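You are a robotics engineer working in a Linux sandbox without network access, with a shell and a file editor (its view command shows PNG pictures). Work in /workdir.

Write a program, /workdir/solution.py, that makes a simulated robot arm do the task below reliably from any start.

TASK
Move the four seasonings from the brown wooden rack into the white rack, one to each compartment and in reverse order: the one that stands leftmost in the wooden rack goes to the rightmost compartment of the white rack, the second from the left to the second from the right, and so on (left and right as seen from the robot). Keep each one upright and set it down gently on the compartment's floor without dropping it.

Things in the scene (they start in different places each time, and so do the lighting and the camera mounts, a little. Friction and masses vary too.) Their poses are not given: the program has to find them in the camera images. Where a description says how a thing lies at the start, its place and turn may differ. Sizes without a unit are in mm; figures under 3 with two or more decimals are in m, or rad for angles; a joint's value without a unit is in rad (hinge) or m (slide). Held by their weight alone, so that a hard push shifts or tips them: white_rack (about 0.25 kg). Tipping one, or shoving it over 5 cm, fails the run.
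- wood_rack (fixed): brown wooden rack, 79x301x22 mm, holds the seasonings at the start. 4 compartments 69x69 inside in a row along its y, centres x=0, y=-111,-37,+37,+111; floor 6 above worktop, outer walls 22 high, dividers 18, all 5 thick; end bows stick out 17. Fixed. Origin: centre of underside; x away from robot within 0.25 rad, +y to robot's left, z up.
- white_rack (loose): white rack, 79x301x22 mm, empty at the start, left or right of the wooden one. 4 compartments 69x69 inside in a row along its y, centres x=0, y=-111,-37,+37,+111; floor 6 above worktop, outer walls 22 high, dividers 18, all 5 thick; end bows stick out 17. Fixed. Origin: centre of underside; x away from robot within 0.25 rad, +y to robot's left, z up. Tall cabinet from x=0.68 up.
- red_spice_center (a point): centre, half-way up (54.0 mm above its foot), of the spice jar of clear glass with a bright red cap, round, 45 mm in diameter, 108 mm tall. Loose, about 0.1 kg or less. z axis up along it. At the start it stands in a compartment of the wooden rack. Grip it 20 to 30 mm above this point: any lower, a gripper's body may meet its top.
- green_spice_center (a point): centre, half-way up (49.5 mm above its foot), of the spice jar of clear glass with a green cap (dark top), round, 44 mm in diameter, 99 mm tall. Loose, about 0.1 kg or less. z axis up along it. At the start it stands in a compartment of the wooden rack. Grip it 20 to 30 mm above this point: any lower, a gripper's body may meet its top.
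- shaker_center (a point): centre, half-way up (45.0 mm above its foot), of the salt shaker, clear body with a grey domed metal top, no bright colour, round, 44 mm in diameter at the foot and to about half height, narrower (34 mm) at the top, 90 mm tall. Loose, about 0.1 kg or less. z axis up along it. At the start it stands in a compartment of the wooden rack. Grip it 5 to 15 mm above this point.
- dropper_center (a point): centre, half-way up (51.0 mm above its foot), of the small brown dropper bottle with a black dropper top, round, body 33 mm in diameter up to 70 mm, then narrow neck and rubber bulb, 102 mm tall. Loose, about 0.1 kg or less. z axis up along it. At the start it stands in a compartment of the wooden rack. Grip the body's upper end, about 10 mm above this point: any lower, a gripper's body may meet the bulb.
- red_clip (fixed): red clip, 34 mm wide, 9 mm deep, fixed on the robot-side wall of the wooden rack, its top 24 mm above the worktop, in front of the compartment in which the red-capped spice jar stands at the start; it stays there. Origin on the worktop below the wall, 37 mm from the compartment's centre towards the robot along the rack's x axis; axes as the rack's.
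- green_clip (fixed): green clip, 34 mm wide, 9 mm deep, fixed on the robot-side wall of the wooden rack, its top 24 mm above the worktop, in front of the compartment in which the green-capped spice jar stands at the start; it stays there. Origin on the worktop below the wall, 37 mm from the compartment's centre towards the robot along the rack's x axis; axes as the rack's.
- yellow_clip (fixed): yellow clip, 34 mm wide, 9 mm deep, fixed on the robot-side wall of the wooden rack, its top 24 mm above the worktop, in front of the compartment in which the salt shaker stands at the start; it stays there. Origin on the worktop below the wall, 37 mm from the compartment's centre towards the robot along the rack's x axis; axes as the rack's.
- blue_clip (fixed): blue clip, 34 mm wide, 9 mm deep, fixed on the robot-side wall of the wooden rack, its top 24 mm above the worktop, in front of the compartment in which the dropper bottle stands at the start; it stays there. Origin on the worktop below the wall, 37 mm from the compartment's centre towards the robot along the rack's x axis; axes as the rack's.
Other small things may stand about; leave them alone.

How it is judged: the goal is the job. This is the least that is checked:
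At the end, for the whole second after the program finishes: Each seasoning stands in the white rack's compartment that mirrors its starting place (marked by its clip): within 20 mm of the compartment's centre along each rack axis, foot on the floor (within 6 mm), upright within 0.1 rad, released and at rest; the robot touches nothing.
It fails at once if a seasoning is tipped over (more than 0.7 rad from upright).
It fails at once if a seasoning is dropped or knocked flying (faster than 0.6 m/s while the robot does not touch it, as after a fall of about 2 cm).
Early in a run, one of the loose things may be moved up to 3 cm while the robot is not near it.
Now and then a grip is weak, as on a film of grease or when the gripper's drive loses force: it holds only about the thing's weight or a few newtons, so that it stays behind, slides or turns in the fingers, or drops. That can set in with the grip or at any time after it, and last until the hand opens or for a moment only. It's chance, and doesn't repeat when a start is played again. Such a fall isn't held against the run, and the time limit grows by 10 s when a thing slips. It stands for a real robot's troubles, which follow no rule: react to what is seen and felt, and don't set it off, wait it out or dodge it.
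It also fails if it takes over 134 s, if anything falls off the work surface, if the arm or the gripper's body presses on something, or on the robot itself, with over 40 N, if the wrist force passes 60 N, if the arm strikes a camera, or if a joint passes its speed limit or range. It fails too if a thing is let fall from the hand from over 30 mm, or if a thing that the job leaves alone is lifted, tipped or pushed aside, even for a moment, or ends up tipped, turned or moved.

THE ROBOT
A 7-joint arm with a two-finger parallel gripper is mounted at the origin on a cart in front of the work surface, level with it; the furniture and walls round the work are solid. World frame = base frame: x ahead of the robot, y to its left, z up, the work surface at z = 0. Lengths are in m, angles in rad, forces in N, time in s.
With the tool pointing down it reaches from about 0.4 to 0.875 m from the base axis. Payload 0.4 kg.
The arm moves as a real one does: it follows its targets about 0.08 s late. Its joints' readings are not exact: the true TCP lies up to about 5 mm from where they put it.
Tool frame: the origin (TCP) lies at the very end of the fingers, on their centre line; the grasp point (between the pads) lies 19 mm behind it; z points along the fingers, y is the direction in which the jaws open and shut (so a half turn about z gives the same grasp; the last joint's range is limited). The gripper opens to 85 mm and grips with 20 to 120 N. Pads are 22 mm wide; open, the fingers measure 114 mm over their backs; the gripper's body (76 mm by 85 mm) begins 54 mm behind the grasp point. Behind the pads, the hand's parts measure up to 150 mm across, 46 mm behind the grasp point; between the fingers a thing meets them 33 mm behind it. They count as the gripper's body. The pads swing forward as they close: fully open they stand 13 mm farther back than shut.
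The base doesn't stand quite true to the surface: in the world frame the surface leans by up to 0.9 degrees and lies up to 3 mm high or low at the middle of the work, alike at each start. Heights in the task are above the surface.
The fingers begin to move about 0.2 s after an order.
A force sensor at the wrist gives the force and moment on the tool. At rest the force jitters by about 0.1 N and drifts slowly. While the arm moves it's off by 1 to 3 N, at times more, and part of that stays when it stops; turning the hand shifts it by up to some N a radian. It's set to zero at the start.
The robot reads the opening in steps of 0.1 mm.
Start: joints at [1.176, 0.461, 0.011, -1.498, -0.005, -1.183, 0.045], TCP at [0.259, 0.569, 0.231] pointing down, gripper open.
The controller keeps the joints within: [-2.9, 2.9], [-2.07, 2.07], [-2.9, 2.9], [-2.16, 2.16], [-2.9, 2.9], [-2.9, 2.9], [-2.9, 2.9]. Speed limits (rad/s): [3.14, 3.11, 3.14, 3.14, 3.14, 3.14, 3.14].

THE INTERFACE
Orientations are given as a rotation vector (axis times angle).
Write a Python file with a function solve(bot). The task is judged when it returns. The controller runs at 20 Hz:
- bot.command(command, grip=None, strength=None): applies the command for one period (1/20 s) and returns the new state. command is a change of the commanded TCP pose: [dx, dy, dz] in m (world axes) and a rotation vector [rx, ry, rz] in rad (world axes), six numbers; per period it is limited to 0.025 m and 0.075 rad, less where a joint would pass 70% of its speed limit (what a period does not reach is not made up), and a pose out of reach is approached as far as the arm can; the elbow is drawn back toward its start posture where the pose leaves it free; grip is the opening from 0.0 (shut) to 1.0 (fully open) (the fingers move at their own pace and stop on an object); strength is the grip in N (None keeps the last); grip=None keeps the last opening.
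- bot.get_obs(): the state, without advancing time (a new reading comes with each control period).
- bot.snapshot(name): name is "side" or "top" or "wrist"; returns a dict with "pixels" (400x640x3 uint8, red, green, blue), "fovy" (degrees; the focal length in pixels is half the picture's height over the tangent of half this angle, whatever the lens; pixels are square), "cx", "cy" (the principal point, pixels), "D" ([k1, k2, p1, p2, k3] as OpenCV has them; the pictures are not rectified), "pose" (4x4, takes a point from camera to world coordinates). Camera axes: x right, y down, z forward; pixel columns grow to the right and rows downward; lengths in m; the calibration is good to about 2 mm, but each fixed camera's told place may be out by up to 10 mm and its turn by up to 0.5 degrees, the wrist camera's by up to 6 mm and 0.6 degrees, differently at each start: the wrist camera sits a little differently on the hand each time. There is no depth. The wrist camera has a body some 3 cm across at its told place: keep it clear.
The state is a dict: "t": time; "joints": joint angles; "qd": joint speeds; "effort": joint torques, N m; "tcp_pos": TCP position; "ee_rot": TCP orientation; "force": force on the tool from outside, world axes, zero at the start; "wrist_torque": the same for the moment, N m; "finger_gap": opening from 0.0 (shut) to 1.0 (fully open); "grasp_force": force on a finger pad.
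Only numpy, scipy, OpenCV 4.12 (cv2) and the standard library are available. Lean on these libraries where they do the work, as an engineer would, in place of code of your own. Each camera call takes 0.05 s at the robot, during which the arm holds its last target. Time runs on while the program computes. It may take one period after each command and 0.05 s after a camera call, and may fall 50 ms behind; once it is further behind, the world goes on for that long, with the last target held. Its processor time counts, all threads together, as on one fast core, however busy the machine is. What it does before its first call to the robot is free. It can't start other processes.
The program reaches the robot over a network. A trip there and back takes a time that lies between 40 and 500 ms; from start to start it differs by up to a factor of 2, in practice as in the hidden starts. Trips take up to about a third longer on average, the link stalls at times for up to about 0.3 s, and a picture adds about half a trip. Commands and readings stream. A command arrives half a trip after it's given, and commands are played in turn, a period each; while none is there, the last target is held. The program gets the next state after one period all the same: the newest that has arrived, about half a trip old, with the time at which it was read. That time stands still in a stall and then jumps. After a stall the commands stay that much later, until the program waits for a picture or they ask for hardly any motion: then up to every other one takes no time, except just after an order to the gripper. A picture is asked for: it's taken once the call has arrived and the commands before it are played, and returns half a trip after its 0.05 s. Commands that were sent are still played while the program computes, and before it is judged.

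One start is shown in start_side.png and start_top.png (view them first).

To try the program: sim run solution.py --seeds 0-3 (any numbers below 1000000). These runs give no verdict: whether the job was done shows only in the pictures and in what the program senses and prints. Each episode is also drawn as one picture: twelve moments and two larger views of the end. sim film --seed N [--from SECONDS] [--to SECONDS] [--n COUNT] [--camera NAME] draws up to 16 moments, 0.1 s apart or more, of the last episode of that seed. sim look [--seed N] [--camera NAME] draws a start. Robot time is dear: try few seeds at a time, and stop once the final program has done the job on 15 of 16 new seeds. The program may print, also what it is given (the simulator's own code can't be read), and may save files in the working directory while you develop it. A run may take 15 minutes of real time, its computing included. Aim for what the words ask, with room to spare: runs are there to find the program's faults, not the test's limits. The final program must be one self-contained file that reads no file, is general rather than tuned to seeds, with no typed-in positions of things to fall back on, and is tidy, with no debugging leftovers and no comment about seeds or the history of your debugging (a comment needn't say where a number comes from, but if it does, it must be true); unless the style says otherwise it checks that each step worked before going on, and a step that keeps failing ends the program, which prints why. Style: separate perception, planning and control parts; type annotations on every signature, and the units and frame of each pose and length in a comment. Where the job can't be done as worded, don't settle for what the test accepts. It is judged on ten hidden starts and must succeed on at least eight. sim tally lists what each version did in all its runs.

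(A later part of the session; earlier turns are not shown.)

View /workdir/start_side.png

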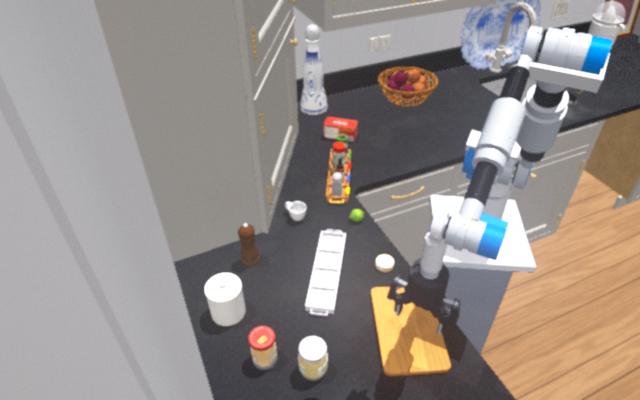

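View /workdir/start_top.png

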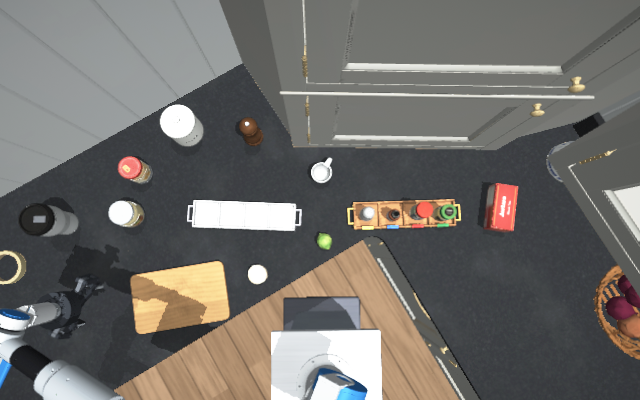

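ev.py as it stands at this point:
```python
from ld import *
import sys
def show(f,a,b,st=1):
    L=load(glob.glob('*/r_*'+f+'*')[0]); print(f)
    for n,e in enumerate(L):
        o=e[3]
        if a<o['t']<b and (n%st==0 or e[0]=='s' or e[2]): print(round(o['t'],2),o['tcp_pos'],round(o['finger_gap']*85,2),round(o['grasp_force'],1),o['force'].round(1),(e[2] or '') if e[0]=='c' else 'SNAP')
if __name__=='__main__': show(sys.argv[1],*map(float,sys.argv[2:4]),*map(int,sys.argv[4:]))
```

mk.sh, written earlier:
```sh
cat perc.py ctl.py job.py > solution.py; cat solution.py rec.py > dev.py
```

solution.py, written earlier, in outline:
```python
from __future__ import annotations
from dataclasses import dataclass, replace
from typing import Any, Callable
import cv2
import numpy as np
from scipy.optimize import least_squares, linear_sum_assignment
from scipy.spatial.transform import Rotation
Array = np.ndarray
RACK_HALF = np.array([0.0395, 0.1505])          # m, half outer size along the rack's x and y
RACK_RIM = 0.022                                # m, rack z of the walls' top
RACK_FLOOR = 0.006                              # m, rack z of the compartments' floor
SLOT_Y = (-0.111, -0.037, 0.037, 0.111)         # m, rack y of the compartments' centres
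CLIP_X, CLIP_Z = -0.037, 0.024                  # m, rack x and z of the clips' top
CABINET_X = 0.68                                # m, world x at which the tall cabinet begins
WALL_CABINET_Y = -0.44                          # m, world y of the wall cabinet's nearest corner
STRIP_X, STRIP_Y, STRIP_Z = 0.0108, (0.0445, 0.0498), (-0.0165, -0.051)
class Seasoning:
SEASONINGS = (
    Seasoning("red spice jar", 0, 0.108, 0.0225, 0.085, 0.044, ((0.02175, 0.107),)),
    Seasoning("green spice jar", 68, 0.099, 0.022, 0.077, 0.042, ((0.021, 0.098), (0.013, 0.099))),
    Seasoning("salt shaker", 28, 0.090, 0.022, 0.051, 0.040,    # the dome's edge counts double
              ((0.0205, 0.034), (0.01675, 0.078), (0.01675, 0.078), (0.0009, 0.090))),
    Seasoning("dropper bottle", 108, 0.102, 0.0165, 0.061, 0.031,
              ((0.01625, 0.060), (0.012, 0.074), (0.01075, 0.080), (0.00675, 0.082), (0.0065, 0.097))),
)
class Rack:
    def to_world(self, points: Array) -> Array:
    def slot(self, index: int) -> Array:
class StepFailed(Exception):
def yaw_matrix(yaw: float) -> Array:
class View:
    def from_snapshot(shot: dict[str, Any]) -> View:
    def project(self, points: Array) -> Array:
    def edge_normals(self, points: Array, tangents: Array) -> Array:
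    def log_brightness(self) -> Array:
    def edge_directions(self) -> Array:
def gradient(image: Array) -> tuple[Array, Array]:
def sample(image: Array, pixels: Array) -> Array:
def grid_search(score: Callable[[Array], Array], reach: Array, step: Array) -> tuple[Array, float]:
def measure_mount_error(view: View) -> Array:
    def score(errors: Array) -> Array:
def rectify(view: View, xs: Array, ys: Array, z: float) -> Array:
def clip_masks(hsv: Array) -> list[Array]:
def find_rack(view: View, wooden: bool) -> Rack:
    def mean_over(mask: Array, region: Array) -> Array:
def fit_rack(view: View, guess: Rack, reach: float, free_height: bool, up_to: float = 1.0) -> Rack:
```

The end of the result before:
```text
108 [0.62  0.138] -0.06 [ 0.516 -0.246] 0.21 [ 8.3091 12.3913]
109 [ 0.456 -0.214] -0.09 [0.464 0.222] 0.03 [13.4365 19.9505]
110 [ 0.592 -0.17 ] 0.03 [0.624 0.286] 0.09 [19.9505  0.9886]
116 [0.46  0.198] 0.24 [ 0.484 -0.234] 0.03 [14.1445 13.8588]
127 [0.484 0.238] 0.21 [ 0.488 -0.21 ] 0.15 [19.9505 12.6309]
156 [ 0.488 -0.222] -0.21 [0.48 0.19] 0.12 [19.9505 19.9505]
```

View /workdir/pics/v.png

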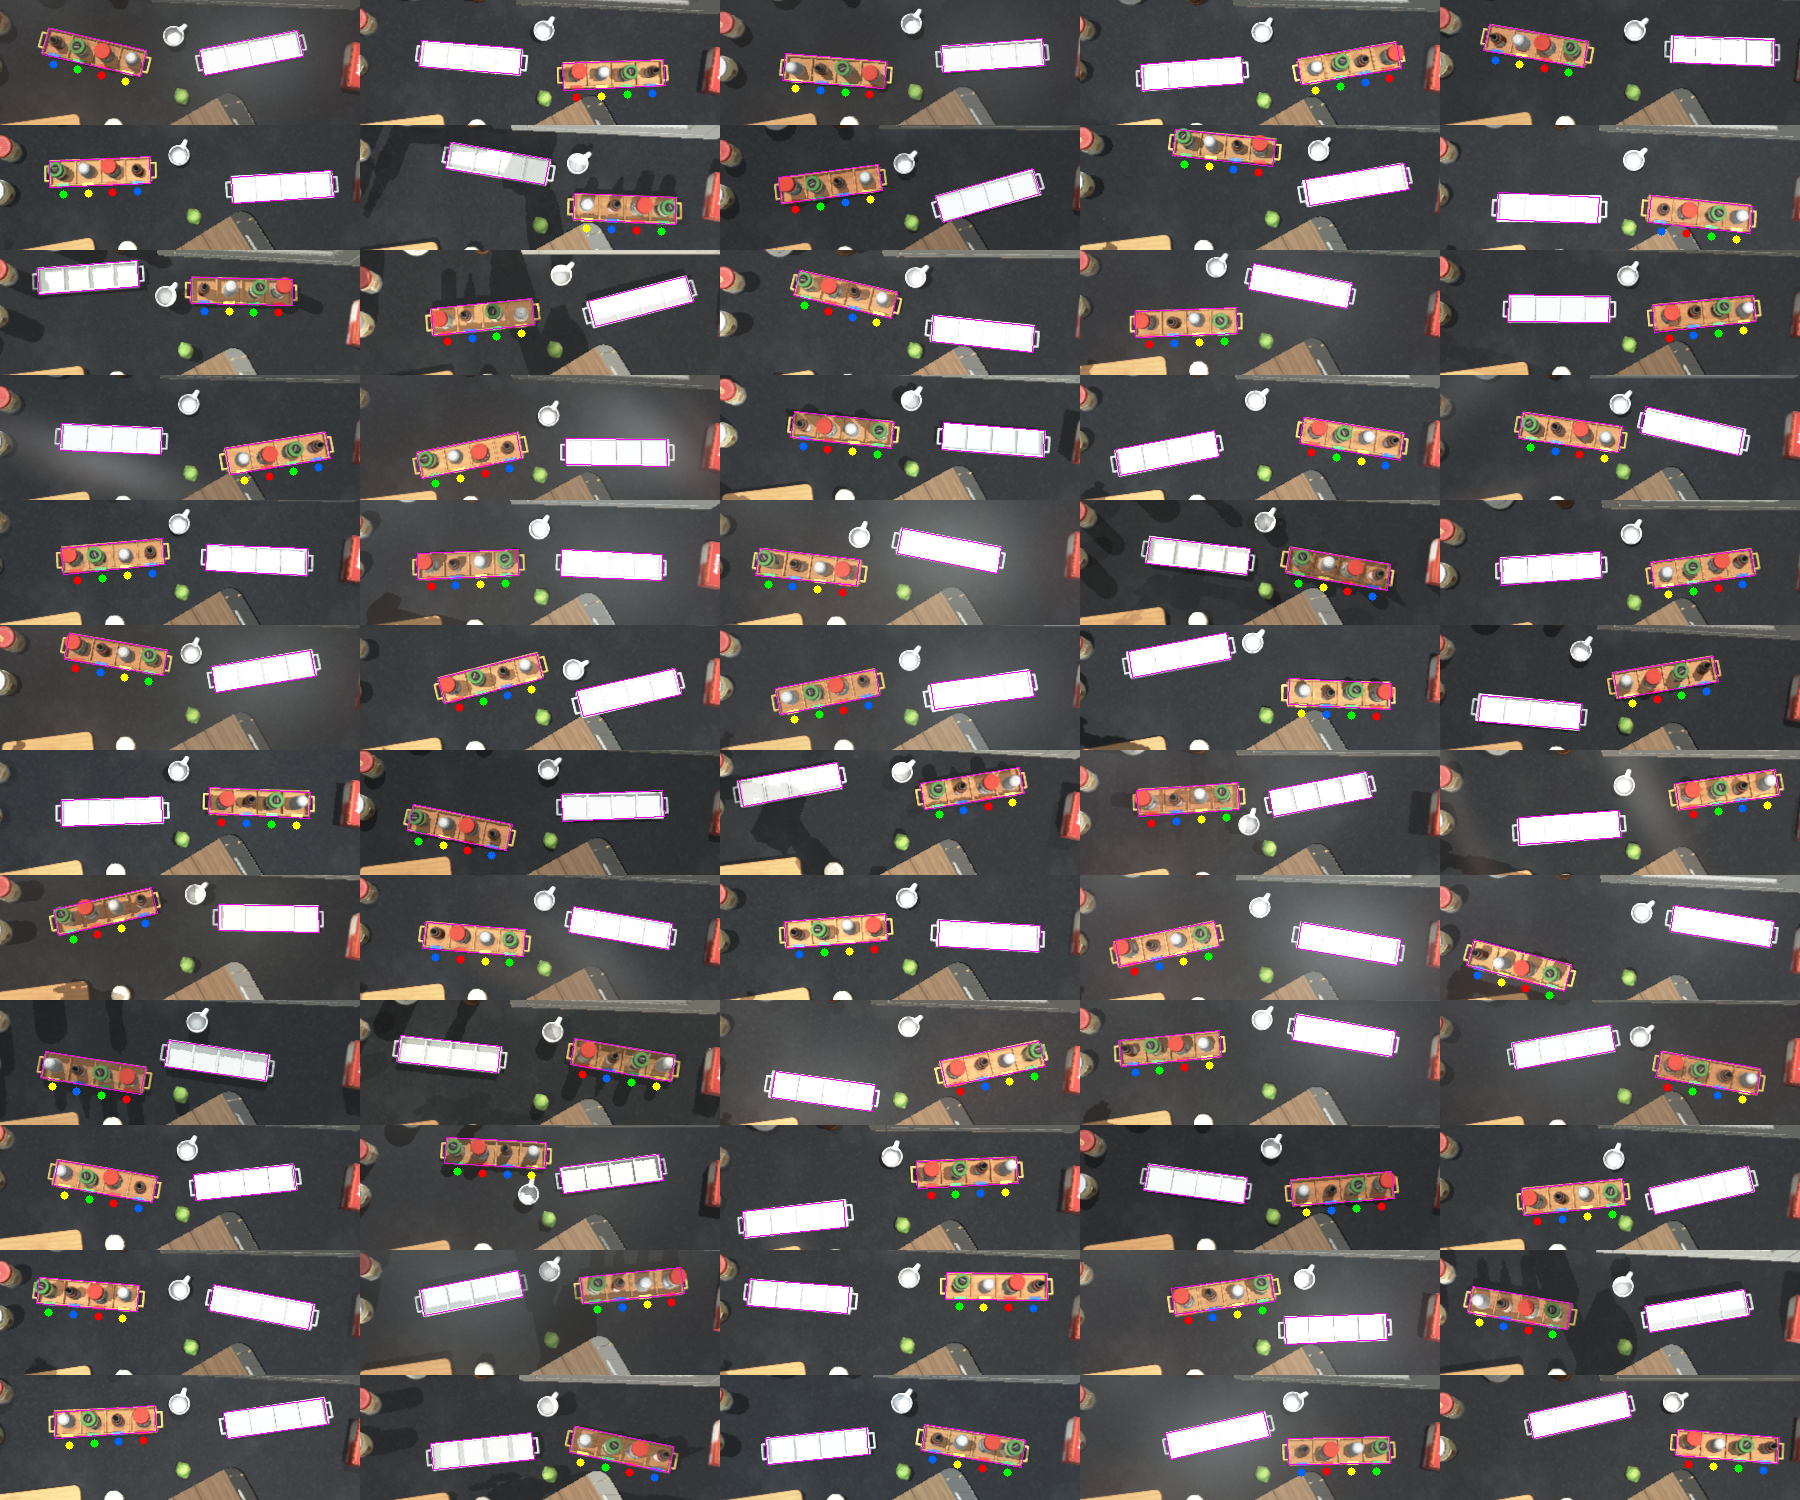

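```bash
cd /workdir; mv data/r_* old; cp dev.py inj.py; cat >> inj.py <<'E'
_n={'carry':0,'fake':False}
_carry=Job.carry; _gw=Job.gives_way
def _g(s,g):
    if _n['carry']==2 and not _n['fake'] and s.arm.target[2]>.18 and np.linalg.norm((s.arm.target-_n['start'])[:2])>.2:
        _n['fake']=True; print('INJECT weak reading in transit'); return True
    return _gw(s,g)
def _c(s,g,start):
    _n['carry']+=1; _n['start']=start; a=s.arm
    if _n['carry']==4:
        print('INJECT rack offset'); s.white=Rack(s.white.origin+[-.021,0,0],s.white.yaw)
    if _n['carry']==5:
        print('INJECT loss'); a.open_jaws(.062); a.move(above(start,LOOK_HEIGHT)); a.move(a.target+[-.02,.05,0]); a.order_jaws(0); a.hold(1.); return False
    return _carry(s,g,start)
Job.carry=_c; Job.gives_way=_g
E
sim run inj.py --seeds 106,111,146 | grep -v -e 'in place, [012] mm' -e drawn; sim run dev.py --seeds 109,110,134,139 | grep -v -e 'in place, [012] mm' -e drawn
```

```text
seed 106: ran (73.48 s, 1.47 s of it while the program computed)
  peaks (forces smoothed over 0.04 s; joint_speed as a share of its limit): {'wrist_N': 20.81, 'joint_speed': 0.53}
  printed:
    FILE data/r_1799223061823731.pkl
    14.7   racks [ 0.467 -0.241  0.   ] -0.02 [0.617 0.125 0.002] -0.15 moved [ 0.708 -1.467 -0.   ]
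    25.8 dropper bottle: the grip is weak
    32.5 INJECT weak reading in transit
    32.5 dropper bottle: the grip gives way; putting it down
    56.6 INJECT rack offset
    62.8 green spice jar: it stopped short of the floor
    72.0 All four seasonings stand in the white rack.
    72.0 {'stand': 0.6, 'held': 0.48}
seed 111: ran (106.34 s, 2.14 s of it while the program computed)
  peaks (forces smoothed over 0.04 s; joint_speed as a share of its limit): {'wrist_N': 25.74, 'joint_speed': 0.61}
  printed:
    FILE data/r_1799223061879151.pkl
    15.8   racks [0.51  0.215 0.003] 0.09 [ 0.522 -0.237  0.002] 0.25 moved [ 0.214 -0.879 -0.   ]
    30.0 INJECT weak reading in transit
    30.0 dropper bottle: the grip gives way; putting it down
    51.1 green spice jar: the grip is weak
    54.8 INJECT rack offset
    60.2 green spice jar: it stopped short of the floor
    74.6 INJECT loss
    77.6 salt shaker: the grip gives way; putting it down
    77.8   shift salt shaker None
    77.8 salt shaker: it has slid out of the jaws
    104.9 All four seasonings stand in the white rack.
    104.9 {'stand': 0.12, 'held': 0.16}
seed 146: ran (105.24 s, 2.16 s of it while the program computed)
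  peaks (forces smoothed over 0.04 s; joint_speed as a share of its limit): {'wrist_N': 12.28, 'joint_speed': 0.54}
  printed:
    FILE data/r_1799223061502794.pkl
    14.8   racks [0.615 0.172 0.005] -0.09 [ 0.54  -0.173  0.001] 0.11 moved [-0.812  2.13   0.   ]
    27.8 INJECT weak reading in transit
    27.8 red spice jar: the grip gives way; putting it down
    47.1 dropper bottle: the grip is weak
    51.2 dropper bottle: the grip is weak
    55.2 INJECT rack offset
    60.3 dropper bottle: it stopped short of the floor
    74.2 INJECT loss
    77.2 salt shaker: the grip gives way; putting it down
    77.5   shift salt shaker None
    77.5 salt shaker: it has slid out of the jaws
    94.2 salt shaker: in place, 3 mm from the centre
    103.8 All four seasonings stand in the white rack.
    103.8 {'stand': 0.16, 'held': 0.15}
3 run
seed 109: ran (64.87 s, 1.18 s of it while the program computed)
  peaks (forces smoothed over 0.04 s; joint_speed as a share of its limit): {'wrist_N': 19.1, 'joint_speed': 0.47}
  printed:
    FILE data/r_1799223232246022.pkl
    14.4   racks [ 0.459 -0.202  0.   ] -0.09 [0.447 0.23  0.002] -0.0 moved [-16.28   -5.952  -0.   ]
    63.4 All four seasonings stand in the white rack.
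    63.4 {'stand': 0.69, 'held': 0.6}
seed 110: ran (62.12 s, 1.37 s of it while the program computed)
  peaks (forces smoothed over 0.04 s; joint_speed as a share of its limit): {'wrist_N': 8.06, 'joint_speed': 0.48}
  printed:
    FILE data/r_1799223232042068.pkl
    13.5   racks [ 0.595 -0.157  0.003] 0.0 [0.636 0.283 0.004] 0.1 moved [ 14.46 -21.2    0.  ]
    60.7 All four seasonings stand in the white rack.
    60.7 {'stand': 0.65, 'held': 0.55}
seed 134: ran (67.22 s, 1.45 s of it while the program computed)
  peaks (forces smoothed over 0.04 s; joint_speed as a share of its limit): {'wrist_N': 10.07, 'joint_speed': 0.47}
  printed:
    FILE data/r_1799223232114532.pkl
    11.7   shift red spice jar [-1.5 -0.  -3. ]
    14.4   racks [ 0.593 -0.271  0.002] 0.14 [0.476 0.221 0.002] 0.08 moved [ 0.021  0.24  -0.   ]
    65.8 All four seasonings stand in the white rack.
    65.8 {'stand': 0.58, 'held': 0.55}
seed 139: ran (69.08 s, 1.27 s of it while the program computed)
  peaks (forces smoothed over 0.04 s; joint_speed as a share of its limit): {'wrist_N': 9.53, 'joint_speed': 0.52}
  printed:
    FILE data/r_1799223231645174.pkl
    17.7   racks [0.435 0.328 0.003] -0.21 [ 0.554 -0.251  0.001] -0.13 moved [-1.523  2.694  0.   ]
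    67.7 All four seasonings stand in the white rack.
    67.7 {'stand': 0.64, 'held': 0.6}
4 run
```

```bash
cd /workdir; python3 ev.py 823731 25.3 25.95;python3 ev.py 879151 50.7 51.2; python3 ev.py 502794 46.7 47.2; python3 ev.py 502794 50.8 51.3; python3 - <<'E'
from solution import *
import solution as S
red=SEASONINGS[0]
for cx,cy,yw in [(.636,.283,.1),(.645,.283,-.2),(.617,.125,-.15),(.62,-.25,-.2),(.62,-.29,.2)]:
    r=Rack(np.array([cx,cy,0]),yw); out=[]
    for i in range(4):
        g=above(r.slot(i),.051); o={red:r.slot(i-1)} if i else {}
        y=choose_yaw(g,r,o); a=room_at(g,y,{}); S.CABINET_X=2; b=room_at(g,y,o); S.CABINET_X=.68; out+=['%.2f cab %4.1f nb %4.1f'%(y+np.pi/2-yw,a*1e3,b*1e3)]
    print(cx,cy,yw,out)
E
ls -t pics/film_*111* pics/film_*110* | head
```

```text
823731
25.32 [ 0.4732 -0.2144  0.0494] 50.97 0.0 [ 0.6 -0.9  0.4] 
25.37 [ 0.4731 -0.2144  0.0494] 50.46 0.0 [ 0.6 -0.9  0.5] 
25.42 [ 0.4732 -0.2141  0.0495] 43.93 0.0 [ 0.6 -0.8  0.1] 
25.47 [ 0.4732 -0.2139  0.0496] 36.59 0.0 [ 0.4 -0.8  0.4] 
25.52 [ 0.4735 -0.2138  0.0498] 30.56 39.2 [ 2.8 -1.3  5.4] 
25.57 [ 0.4734 -0.2138  0.0498] 30.56 39.1 [ 0.7 -0.2  5.5] 
25.62 [ 0.4734 -0.2137  0.0499] 30.56 39.3 [ 1.2 -1.3  2.8] 
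25.67 [ 0.4733 -0.2136  0.0499] 30.56 39.4 [ 0.8 -1.4  2.4] 
25.72 [ 0.4733 -0.2134  0.0498] 30.46 38.8 [ 0.5 -0.9  2.6] 
25.77 [ 0.4732 -0.2133  0.0496] 31.26 14.4 [ 0.  -0.   0.8] 
25.88 [ 0.4729 -0.213   0.0491] 31.67 1.8 [ 0.4 -0.6  0.5] SNAP
879151
50.75 [0.5198 0.1688 0.0683] 61.42 0.0 [-0.8 -0.7  0.5] 
50.8 [0.5199 0.1686 0.0684] 54.99 0.0 [-0.7 -0.7  0.2] 
50.85 [0.52   0.1684 0.0684] 47.65 0.0 [-0.4 -1.   0.4] 
50.9 [0.5204 0.1684 0.0687] 42.22 40.7 [2.9 1.7 5.7] 
50.95 [0.5204 0.1682 0.0687] 42.22 41.0 [-0.5  0.9  7.9] 
51.0 [0.5204 0.1683 0.0687] 42.22 40.9 [0.1 0.2 5.6] 
51.05 [0.5204 0.1683 0.0687] 42.22 40.8 [0.4 0.1 4.8] 
51.1 [0.5202 0.1684 0.0687] 42.22 40.9 [ 0.3 -0.7  3.4] 
51.15 [0.52   0.1685 0.0686] 42.72 13.6 [-0.2 -0.5  0.5] 
502794
46.74 [0.6184 0.1186 0.0543] 50.46 0.0 [0.4 0.9 0.4] 
46.79 [0.6184 0.1187 0.0543] 43.93 0.0 [0.8 0.6 0.3] 
46.84 [0.6184 0.1187 0.0542] 36.59 0.0 [0.5 0.7 0.2] 
46.89 [0.6187 0.1187 0.0545] 30.36 40.0 [1.9 1.  3.5] 
46.94 [0.6188 0.1186 0.0545] 30.36 39.1 [-0.1  2.5  8.2] 
46.99 [0.6188 0.1186 0.0545] 30.36 39.1 [-0.2  2.3  7.9] 
47.04 [0.6187 0.1185 0.0544] 30.26 40.1 [0.5 1.  2.7] 
47.09 [0.6186 0.1185 0.0543] 30.26 40.9 [0.2 0.8 2.4] 
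47.14 [0.6185 0.1186 0.0542] 31.36 10.1 [0.2 0.8 0.7] 
502794
50.83 [0.6184 0.1172 0.0547] 47.45 0.0 [ 0.5  0.6 -0. ] 
50.88 [0.6184 0.1175 0.0547] 40.31 0.0 [0.1 0.7 0.1] 
50.92 [0.6183 0.1177 0.0547] 32.87 0.0 [0.2 0.6 0.1] 
50.98 [0.6185 0.1177 0.0549] 30.26 40.5 [0.1 2.  7.3] 
51.02 [0.6185 0.1177 0.0549] 30.26 40.2 [0.5 1.3 4.5] 
51.08 [0.6185 0.1178 0.0549] 30.26 40.1 [0.8 1.  4. ] 
51.12 [0.6185 0.1178 0.0549] 30.26 40.1 [1.  1.  3.7] 
51.17 [0.6185 0.1178 0.0549] 30.56 33.2 [1.6 1.2 0.5] 
51.23 [0.6184 0.1178 0.0548] 31.57 4.1 [0.7 0.8 0.6] 
0.636 0.283 0.1 ['0.65 cab -11.7 nb 195.1', '0.65 cab -4.3 nb 16.3', '0.65 cab  3.1 nb 16.3', '0.65 cab 10.5 nb 16.3']
0.645 0.283 -0.2 ['0.95 cab 12.5 nb 173.4', '0.95 cab -2.2 nb  6.1', '0.95 cab -16.9 nb  6.1', '0.95 cab -31.6 nb  6.1']
0.617 0.125 -0.15 ['0.55 cab 21.1 nb 135.8', '0.65 cab 13.6 nb 16.3', '0.85 cab 10.6 nb  9.3', '0.90 cab  1.8 nb  7.6']
0.62 -0.25 -0.2 ['0.90 cab 12.0 nb 99.5', '0.85 cab  7.5 nb  9.3', '0.95 cab  8.1 nb  6.1', '0.95 cab -6.6 nb  6.1']
0.62 -0.29 0.2 ['1.10 cab -15.3 nb 18.3', '0.85 cab  2.5 nb  9.3', '0.55 cab 18.2 nb 20.0', '0.55 cab 37.5 nb 20.0']
pics/film_41_110.png
pics/film_37_111.png
```

```bash
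cd /workdir; cat solution.py | sed -n '1,75p;255,480p'; awk 'length>105' solution.py | wc -l; python3 -m pyflakes solution.py 2>&1 | head
```

View /workdir/pics/film_41_110.png

```text
"""Move four seasonings from the wooden rack into the white rack, in reverse order.

Lengths are in m, angles in rad, forces in N and times in s.
World frame: the robot's base, x ahead, y left, z up.
Tool frame: origin at the fingertips (TCP), z along the fingers, y along the jaws' travel; the
wrist camera sits on its +x side. The hand's yaw is the world azimuth of the tool's x axis, its
lean the turn about the jaws' axis that takes the wrist back from straight above the TCP.
Rack frame: origin at the centre of the underside, x away from the robot, y along the row, z up.
"""
from __future__ import annotations

from dataclasses import dataclass, replace
from typing import Any, Callable

import cv2
import numpy as np
from scipy.optimize import least_squares, linear_sum_assignment
from scipy.spatial.transform import Rotation

Array = np.ndarray

# ------------------------------------------------------------------------------------------------
# Known geometry
# ------------------------------------------------------------------------------------------------

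RACK_HALF = np.array([0.0395, 0.1505])          # m, half outer size along the rack's x and y
RACK_RIM = 0.022                                # m, rack z of the walls' top
RACK_FLOOR = 0.006                              # m, rack z of the compartments' floor
SLOT_Y = (-0.111, -0.037, 0.037, 0.111)         # m, rack y of the compartments' centres
CLIP_X, CLIP_Z = -0.037, 0.024                  # m, rack x and z of the clips' top
CABINET_X = 0.68                                # m, world x at which the tall cabinet begins
WALL_CABINET_Y = -0.44                          # m, world y of the wall cabinet's nearest corner

# The grey strip on the camera's side of each finger pad, hand fully open (m, tool frame).
STRIP_X, STRIP_Y, STRIP_Z = 0.0108, (0.0445, 0.0498), (-0.0165, -0.051)


@dataclass(frozen=True)
class Seasoning:
    """One seasoning. Lengths in m; heights are above its foot."""
    name: str
    clip_hue: float                             # OpenCV hue (0..180) of its clip
    height: float
    radius: float                               # at its widest
    grip_height: float                          # where the grasp point goes
    grip_width: float                           # its width there
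    rings: tuple[tuple[float, float], ...]      # (radius, height) of the circles seen from above


SEASONINGS = (
    Seasoning("red spice jar", 0, 0.108, 0.0225, 0.085, 0.044, ((0.02175, 0.107),)),
    Seasoning("green spice jar", 68, 0.099, 0.022, 0.077, 0.042, ((0.021, 0.098), (0.013, 0.099))),
    Seasoning("salt shaker", 28, 0.090, 0.022, 0.051, 0.040,    # the dome's edge counts double
              ((0.0205, 0.034), (0.01675, 0.078), (0.01675, 0.078), (0.0009, 0.090))),
    Seasoning("dropper bottle", 108, 0.102, 0.0165, 0.061, 0.031,
              ((0.01625, 0.060), (0.012, 0.074), (0.01075, 0.080), (0.00675, 0.082), (0.0065, 0.097))),
)


@dataclass(frozen=True)
class Rack:
    """Pose of a rack: origin (m, world) and the turn of its axes about world z (rad)."""
    origin: Array
    yaw: float

    def to_world(self, points: Array) -> Array:
        """Points (..., 3) from the rack frame into the world frame, m."""
        return np.asarray(points) @ yaw_matrix(self.yaw).T + self.origin

    def slot(self, index: int) -> Array:
        """Centre of a compartment's floor (m, world); index 0 is the rightmost."""
        return self.to_world(np.array([0.0, SLOT_Y[index], RACK_FLOOR]))


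class StepFailed(Exception):
        x, y, z = (points - guess.origin).T
        dx, dy, turn, dz = changes.T[..., None]
        cos, sin = np.cos(turn), np.sin(turn)
        return guess.origin + np.stack([x * cos - y * sin + dx, x * sin + y * cos + dy, z + dz], -1)

    def score(changes: Array) -> Array:
        pixels = view.project(placed(np.pad(changes, ((0, 0), (0, 1)))))
        return (sample(broad_slope, pixels) * normals).sum(axis=2).mean(axis=1)

    change, _ = grid_search(score, np.array([reach, reach, 2 * reach]), np.array([0.003, 0.003, 0.02]))
    change = np.append(change, 0.0)
    stiffness = np.array([1.0, 1.0, 1.0, 10.0 if free_height else 1e5])     # pixels per m or rad
    for window in (5.0, 3.0, 2.0):                                          # pixels
        start = view.project(placed(change[None]))[0]
        shifts = np.arange(-window, window + 0.01, 0.25)
        steps = (sample(slope, start + shifts[:, None, None] * normals) * normals).sum(axis=2)
        edges = start + shifts[steps.argmax(axis=0), None] * normals
        seen = steps.max(axis=0) > 0.06

        def residuals(trial: Array) -> Array:
            gaps = ((view.project(placed(trial[None]))[0] - edges) * normals).sum(axis=1)
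            return np.append(gaps[seen], stiffness * trial)

        change = least_squares(residuals, change, loss="cauchy", f_scale=0.5, x_scale=0.001).x
    if (np.abs(residuals(change)[:-4]) < 1.0).sum() < 0.45 * len(points):
        raise StepFailed("a rack's outline does not fit the picture")
    return Rack(guess.origin + change[[0, 1, 3]], guess.yaw + change[2])


def read_clips(view: View, rack: Rack) -> dict[Seasoning, int]:
    """The compartment of the wooden rack that each seasoning's clip marks."""
    patch = np.stack(np.meshgrid(np.linspace(-0.005, 0.005, 5), np.linspace(-0.016, 0.016, 12), 0.0), -1)
    points = np.array([[CLIP_X, y, CLIP_Z] for y in SLOT_Y])[:, None] + patch.reshape(-1, 3)
    hsv = cv2.cvtColor(sample(view.rgb, view.project(rack.to_world(points))), cv2.COLOR_RGB2HSV)
    share = np.array([mask.mean(axis=1) for mask in clip_masks(hsv)])
    things, slots = linear_sum_assignment(share, maximize=True)
    if np.sort(share[things, slots])[1] < 0.2:                  # three clips settle the fourth
        raise StepFailed("the clips' colours cannot be read")
    return {SEASONINGS[thing]: int(slot) for thing, slot in zip(things, slots)}


def match_rings(view: View, thing: Seasoning, foot: Array, axes: Array, reach: Array,
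                step: Array) -> tuple[Array, float]:
    """Foot (m, world) of an upright seasoning and how well its circles match there (0 to 1).

    The search goes from the given foot along the rows of axes (world), +-reach in steps of step (m).
    """
    angles = np.linspace(0, 2 * np.pi, 48, endpoint=False)
    circle = np.stack([np.cos(angles), np.sin(angles), 0 * angles], axis=1)
    points = foot + np.vstack([radius * circle + [0, 0, z] for radius, z in thing.rings])
    nx, ny = view.edge_normals(points, np.tile(np.cross([0, 0, 1], circle), (len(thing.rings), 1))).T
    expected = np.stack([nx * nx - ny * ny, 2 * nx * ny], axis=1)
    field = view.edge_directions()

    def score(shifts: Array) -> Array:
        pixels = view.project(points + (shifts @ axes)[:, None])
        return (sample(field, pixels) * expected).sum(axis=2).mean(axis=1)

    shift, quality = grid_search(score, reach, step)
    return foot + shift @ axes, quality


def locate_standing(view: View, thing: Seasoning, guess: Array, reach: float) -> tuple[Array, float]:
    """Foot (m, world) of a seasoning standing within reach (m) of the guess, and the match."""
    return match_rings(view, thing, guess, np.eye(3)[:2], np.full(2, reach), np.full(2, 0.001))


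def locate_held(view: View, thing: Seasoning, nominal: Array, yaw: float) -> tuple[Array, float]:
    """Foot (m, world) of a seasoning in the jaws, which may have slid down from nominal, and the match."""
    axes = yaw_matrix(yaw).T
    return match_rings(view, thing, nominal - [0, 0, 0.020], axes,
                       np.array([0.009, 0.002, 0.026]), np.array([0.001, 0.001, 0.002]))


# ------------------------------------------------------------------------------------------------
# Planning
# ------------------------------------------------------------------------------------------------

# The hand leans about its jaws' axis: a round jar stays upright in it, the wrist keeps away from
# both cabinets, and the wrist camera looks straight down.
LEAN = 0.3                                      # rad
USUAL_SKEW = 0.55                               # rad, of the jaws' axis from the rack's x axis
WANTED_ROOM = 0.012                             # m, around the hand and the wrist
JAW_PLAY = 0.018                                # m, opening beyond a seasoning's width
TALLEST = max(thing.height for thing in SEASONINGS)
LOOK_HEIGHT = TALLEST + 0.050                   # m, grasp point above the floor, hand empty
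CARRY_HEIGHT = TALLEST + 0.030                  # m, carried foot above the floor
SAFE_HEIGHT = 0.038                             # m, foot above the floor: it lands before it slides out
SURVEY_HEIGHT = 0.28                            # m, world z of the grasp point to see a whole rack

GRASP_POINT = np.array([0.0, 0.0, -0.019])      # m, tool frame
WRIST_POINT = np.array([0.0, 0.0, -0.299])      # m, tool frame, centre of the wrist
WRIST_RADIUS, WRIST_OVERHANG = 0.045, 0.13      # m, its housing, which sticks out to the arm's left
SHOULDER = np.array([0.0, 0.0, 0.273])          # m, world
WRIST_NEAREST = 0.442                           # m, from the shoulder, with the elbow almost fully bent
HAND_SPHERES = np.array(                        # x, y, z, radius (m, tool frame), jaws round a jar
    [[0, side * y, z, radius] for side in (-1, 1) for y, z, radius in (
        (0.037, -0.010, 0.013), (0.037, -0.035, 0.013), (0.040, -0.075, 0.020),
        (0.052, -0.066, 0.016), (0.056, -0.105, 0.016))]
    + [[0, 0, -0.110, 0.045], [0.072, 0, -0.142, 0.022]])


def heading(yaw: float) -> Array:
    """Level unit vector (world) at azimuth yaw (rad)."""
    return np.array([np.cos(yaw), np.sin(yaw), 0.0])


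def above(point: Array, height: float) -> Array:
    """The point height (m) above the given one (m, world)."""
    return point + np.array([0.0, 0.0, height])


def hand_rotation(yaw: float, lean: float) -> Rotation:
    """The tool frame's orientation in the world for a yaw and a lean (rad)."""
    return Rotation.from_euler("ZXY", [yaw, np.pi, lean])


def mirrored(index: int) -> int:
    """The white rack's compartment for the seasoning from this compartment of the wooden one."""
    return len(SLOT_Y) - 1 - index


def work_order(slots: dict[Seasoning, int]) -> list[Seasoning]:
    """Leftmost first: in both racks the hand then leans, to the left, over an empty compartment."""
    return sorted(slots, key=slots.get, reverse=True)


def wrist_at(grasp: Array, yaw: float, lean: float) -> Array:
    """The wrist's centre (m, world) for the grasp point (m, world), a yaw and a lean (rad)."""
    return grasp + hand_rotation(yaw, lean).apply(WRIST_POINT - GRASP_POINT)


def within_reach(grasp: Array, yaw: float, lean: float) -> Array:
    """The grasp point (m, world), moved away from the robot if the elbow cannot bend that far."""
    x, y, z = wrist_at(grasp, yaw, lean) - SHOULDER
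    least_x = np.sqrt(max(WRIST_NEAREST ** 2 - y * y - z * z, 0.0))
    return grasp + np.array([max(least_x - x, 0.0), 0.0, 0.0])


def room_at(grasp: Array, yaw: float, others: dict[Seasoning, Array]) -> float:
    """Least room (m) left with the grasp point at grasp; others holds feet (all m, world)."""
    centres = grasp + hand_rotation(yaw, LEAN).apply(HAND_SPHERES[:, :3] - GRASP_POINT)
    radii, wrist = HAND_SPHERES[:, 3], wrist_at(grasp, yaw, LEAN)
    swing = 0.15 - np.arctan2(wrist[1], wrist[0])       # rad, allows for the elbow's drift
    rooms = [CABINET_X - (centres[:, 0] + radii).max(),
             CABINET_X - (wrist[0] + WRIST_RADIUS + WRIST_OVERHANG * max(np.sin(swing), 0.0)),
             wrist[1] - WRIST_RADIUS - WALL_CABINET_Y,
             np.linalg.norm(wrist - SHOULDER) - WRIST_NEAREST]
    for thing, foot in others.items():
        beside = np.linalg.norm((centres - foot)[:, :2], axis=1) - thing.radius - 0.005
        over = centres[:, 2] - foot[2] - thing.height
        rooms.append((np.hypot(beside.clip(0), over.clip(0)) - radii).min())
    return min(rooms)


def choose_yaw(grasp: Array, rack: Rack, others: dict[Seasoning, Array]) -> float:
    """Hand yaw (rad) for the grasp point (m, world): the usual one, or the nearest with room."""
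    def merit(skew: float) -> float:
        room = room_at(grasp, rack.yaw - np.pi / 2 + skew, others)
        return min(room, WANTED_ROOM) - 0.004 * abs(skew - USUAL_SKEW)

    return float(rack.yaw - np.pi / 2 + max(np.arange(-0.6, 1.31, 0.05), key=merit))


def floor_under(point: Array, racks: list[Rack]) -> Array:
    """The place (m, world) on a rack's floor or on the worktop that lies under the point."""
    rack = min(racks, key=lambda rack: np.linalg.norm(point - rack.origin))
    local = (point - rack.origin) @ yaw_matrix(rack.yaw)
    inside = (np.abs(local[:2]) < RACK_HALF).all()
    return np.array([point[0], point[1], rack.origin[2] + (RACK_FLOOR if inside else 0.0)])


def free_compartments(racks: list[Rack], others: dict[Seasoning, Array]) -> list[Array]:
    """Floor centres (m, world) of the compartments that none of the other feet stands in or next to."""
    spots = [rack.slot(index) for rack in racks for index in range(len(SLOT_Y))]
    return [spot for spot in spots if all(np.linalg.norm(spot - foot) > 0.055 for foot in others.values())]


def survey_point(rack: Rack) -> Array:
    """Grasp point (m, world) from which the wrist camera, at the rack's yaw, sees the whole rack."""
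    point = rack.origin - 0.05 * heading(rack.yaw)
    return np.array([max(point[0], 0.43), point[1], SURVEY_HEIGHT])


# ------------------------------------------------------------------------------------------------
# Control
# ------------------------------------------------------------------------------------------------

PERIOD = 0.05                                   # s
FULL_OPENING = 0.085                            # m
GRIP_STRENGTH = 40.0                            # N


class Arm:
    """Straight, smooth moves of the grasp point; positions in m, world frame."""

    def __init__(self, bot: Any) -> None:
        self.bot = bot
        self.state = bot.get_obs()
        self.commanded = self.tool_pose()
        self.target = self.position
        self.yaw = float(np.arctan2(self.commanded[1, 0], self.commanded[0, 0]))
        self.lean = 0.0

    def tool_pose(self) -> Array:
        """The tool frame in the world as last read (4x4, m)."""
        pose = np.eye(4)
        pose[:3, :3] = Rotation.from_rotvec(self.state["ee_rot"]).as_matrix()
        pose[:3, 3] = self.state["tcp_pos"]
        return pose

    @property
    def position(self) -> Array:
        """The grasp point as last read (m, world)."""
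        return self.tool_pose()[:3] @ np.append(GRASP_POINT, 1.0)

    @property
    def gap(self) -> float:
        """The opening between the pads as last read (m)."""
        return self.state["finger_gap"] * FULL_OPENING

    @property
    def pad_force(self) -> float:
        """The force on a finger pad as last read (N)."""
        return self.state["grasp_force"]

5
```

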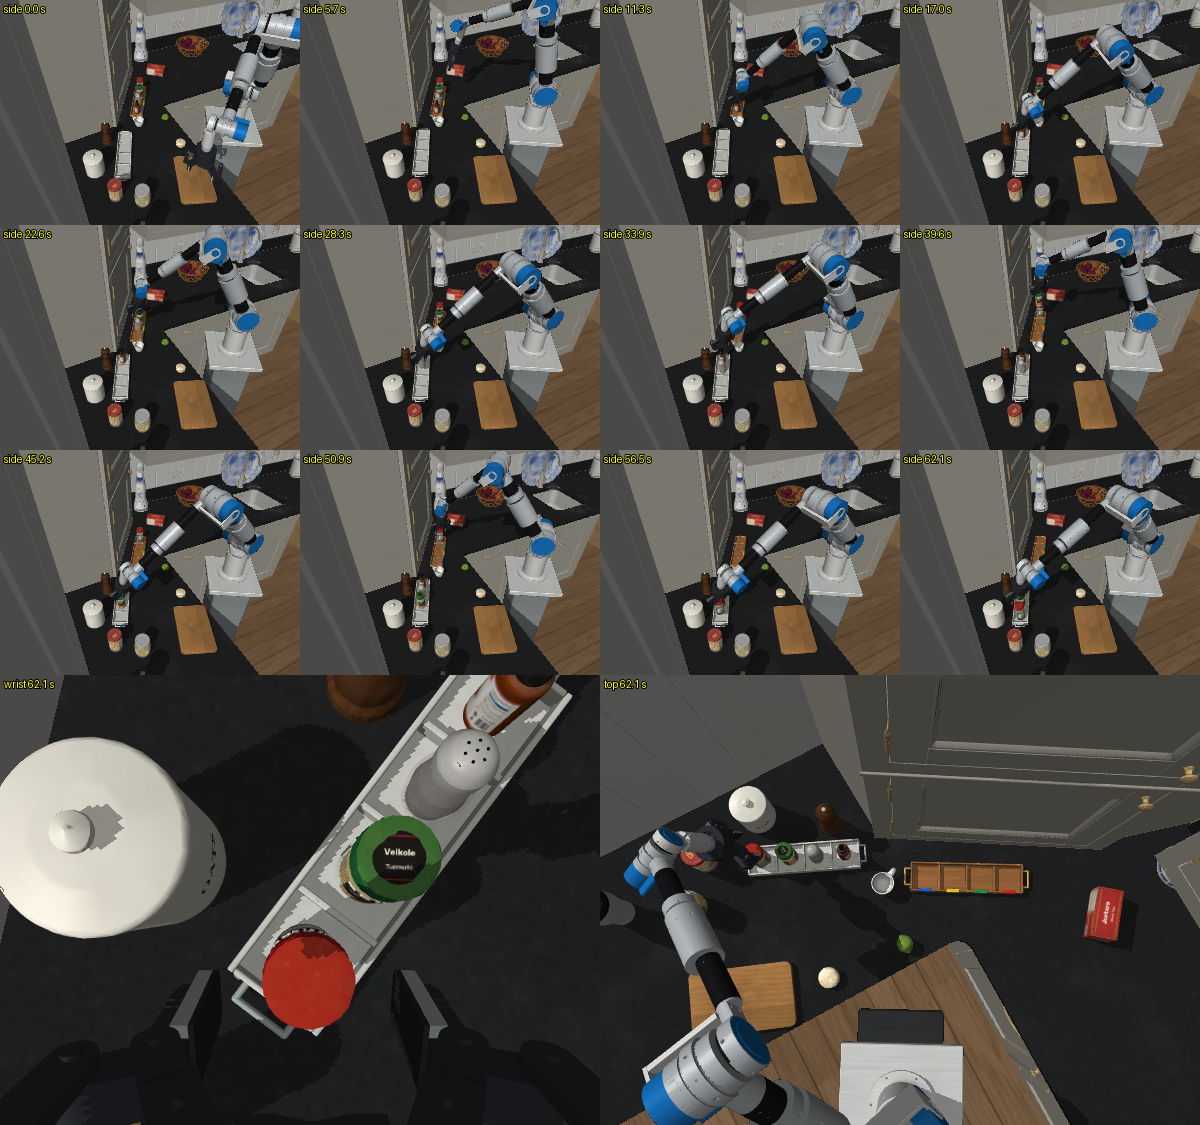

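```bash
cd /workdir; sed -i 's/0.108, 0.0225, 0.085,/0.108, 0.0225, 0.084,/' perc.py; sh mk.sh; md5sum solution.py; sim run solution.py --seeds 2000-2007 | tee f1.txt | grep -v -e 'in place, [012] mm'
```

```text
de2ad75b5378606be11d862005b5de7e  solution.py
seed 2000: ran (51.53 s, 1.22 s of it while the program computed)
  peaks (forces smoothed over 0.04 s; joint_speed as a share of its limit): {'wrist_N': 6.78, 'joint_speed': 0.47}
  printed:
    Giving up: the dropper bottle is not seen standing where it should be.
seed 2001: ran (69.92 s, 0.68 s of it while the program computed)
  peaks (forces smoothed over 0.04 s; joint_speed as a share of its limit): {'wrist_N': 13.41, 'joint_speed': 0.47}
  printed:
    red spice jar: the grip is weak
    All four seasonings stand in the white rack.
seed 2002: ran (71.23 s, 0.71 s of it while the program computed)
  peaks (forces smoothed over 0.04 s; joint_speed as a share of its limit): {'wrist_N': 12.2, 'joint_speed': 0.47}
  printed:
    green spice jar: the grip is weak
    All four seasonings stand in the white rack.
seed 2003: ran (68.35 s, 0.57 s of it while the program computed)
  peaks (forces smoothed over 0.04 s; joint_speed as a share of its limit): {'wrist_N': 8.2, 'joint_speed': 0.51}
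  printed:
    red spice jar: the grip is weak
    All four seasonings stand in the white rack.
seed 2004: ran (73.03 s, 0.71 s of it while the program computed)
  peaks (forces smoothed over 0.04 s; joint_speed as a share of its limit): {'wrist_N': 12.61, 'joint_speed': 0.52}
  printed:
    red spice jar: the grip is weak
    salt shaker: the grip gives way; putting it down
    All four seasonings stand in the white rack.
seed 2005: ran (88.21 s, 0.75 s of it while the program computed)
  peaks (forces smoothed over 0.04 s; joint_speed as a share of its limit): {'wrist_N': 11.4, 'joint_speed': 0.54}
  printed:
    red spice jar: the grip gives way; putting it down
    red spice jar: the grip gives way; putting it down
    dropper bottle: the grip gives way; putting it down
    All four seasonings stand in the white rack.
seed 2006: ran (77.83 s, 0.7 s of it while the program computed)
  peaks (forces smoothed over 0.04 s; joint_speed as a share of its limit): {'wrist_N': 14.73, 'joint_speed': 0.48}
  printed:
    dropper bottle: the grip gives way; putting it down
    salt shaker: the grip is weak
    All four seasonings stand in the white rack.
seed 2007: ran (69.34 s, 0.78 s of it while the program computed)
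  peaks (forces smoothed over 0.04 s; joint_speed as a share of its limit): {'wrist_N': 10.47, 'joint_speed': 0.48}
  printed:
    All four seasonings stand in the white rack.
seed 2000 drawn, picture: /workdir/pics/film_49_2000.png
seed 2001 drawn, picture: /workdir/pics/film_49_2001.png
seed 2002 drawn, picture: /workdir/pics/film_49_2002.png
seed 2003 drawn, picture: /workdir/pics/film_49_2003.png
seed 2004 drawn, picture: /workdir/pics/film_49_2004.png
seed 2005 drawn, picture: /workdir/pics/film_49_2005.png
seed 2006 drawn, picture: /workdir/pics/film_49_2006.png
seed 2007 drawn, picture: /workdir/pics/film_49_2007.png
8 run
```

View /workdir/pics/film_49_2000.png

```bash
cd /workdir; head -8 f1.txt; sim film --seed 2000 --from 40 --to 51 --n 12 --camera wrist
```

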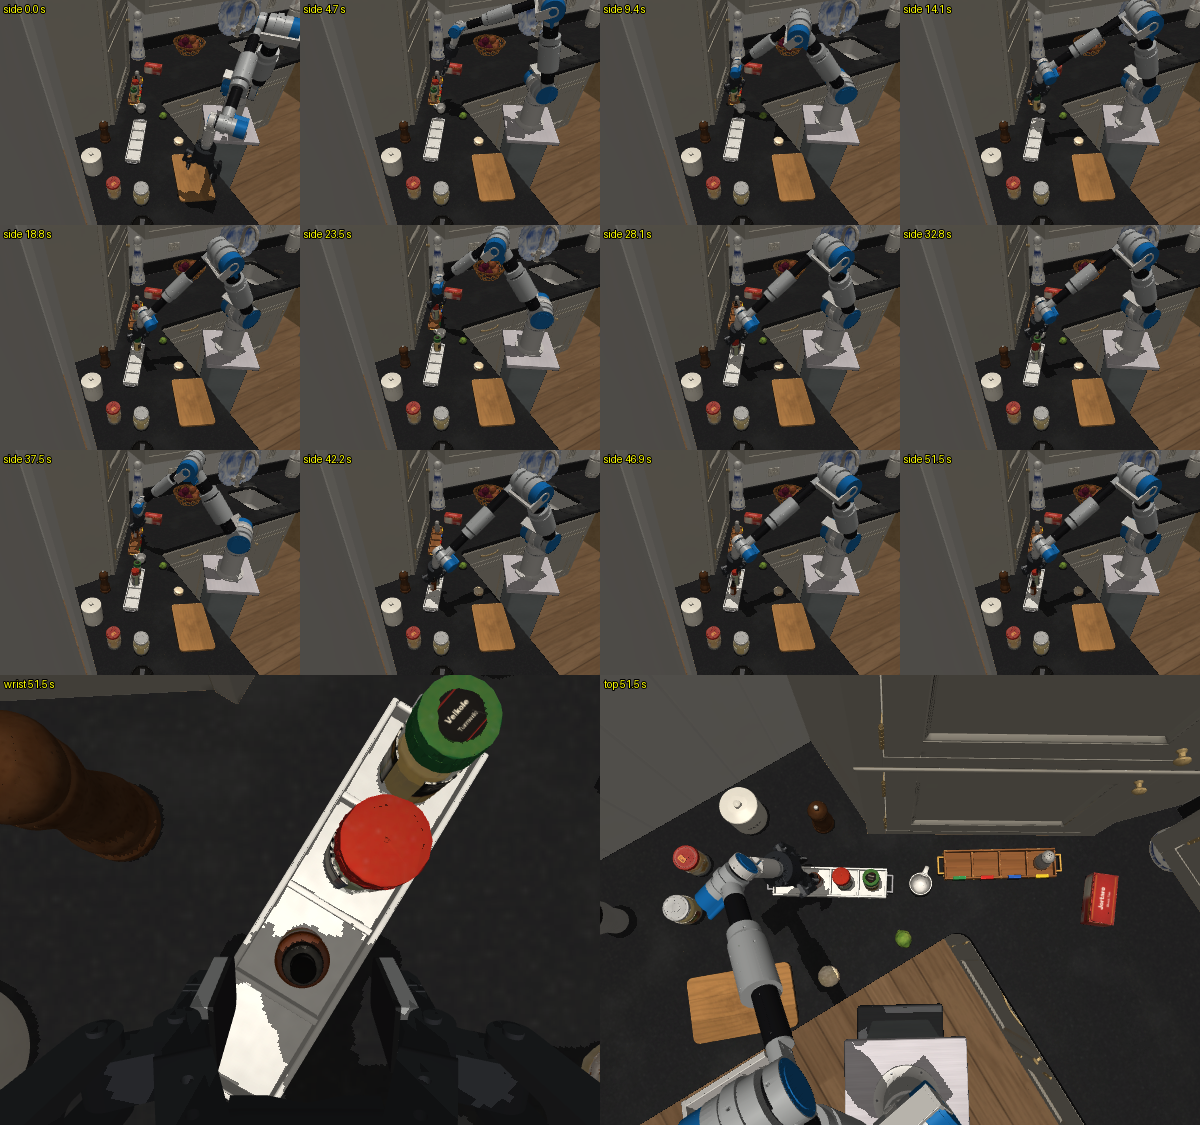

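```text
seed 2000: ran (51.53 s, 1.22 s of it while the program computed)
  peaks (forces smoothed over 0.04 s; joint_speed as a share of its limit): {'wrist_N': 6.78, 'joint_speed': 0.47}
  printed:
    green spice jar: in place, 1 mm from the centre
    red spice jar: in place, 1 mm from the centre
    Giving up: the dropper bottle is not seen standing where it should be.
seed 2001: ran (69.92 s, 0.68 s of it while the program computed)
  peaks (forces smoothed over 0.04 s; joint_speed as a share of its limit): {'wrist_N': 13.41, 'joint_speed': 0.47}
picture: /workdir/pics/part_2_2000.png
```

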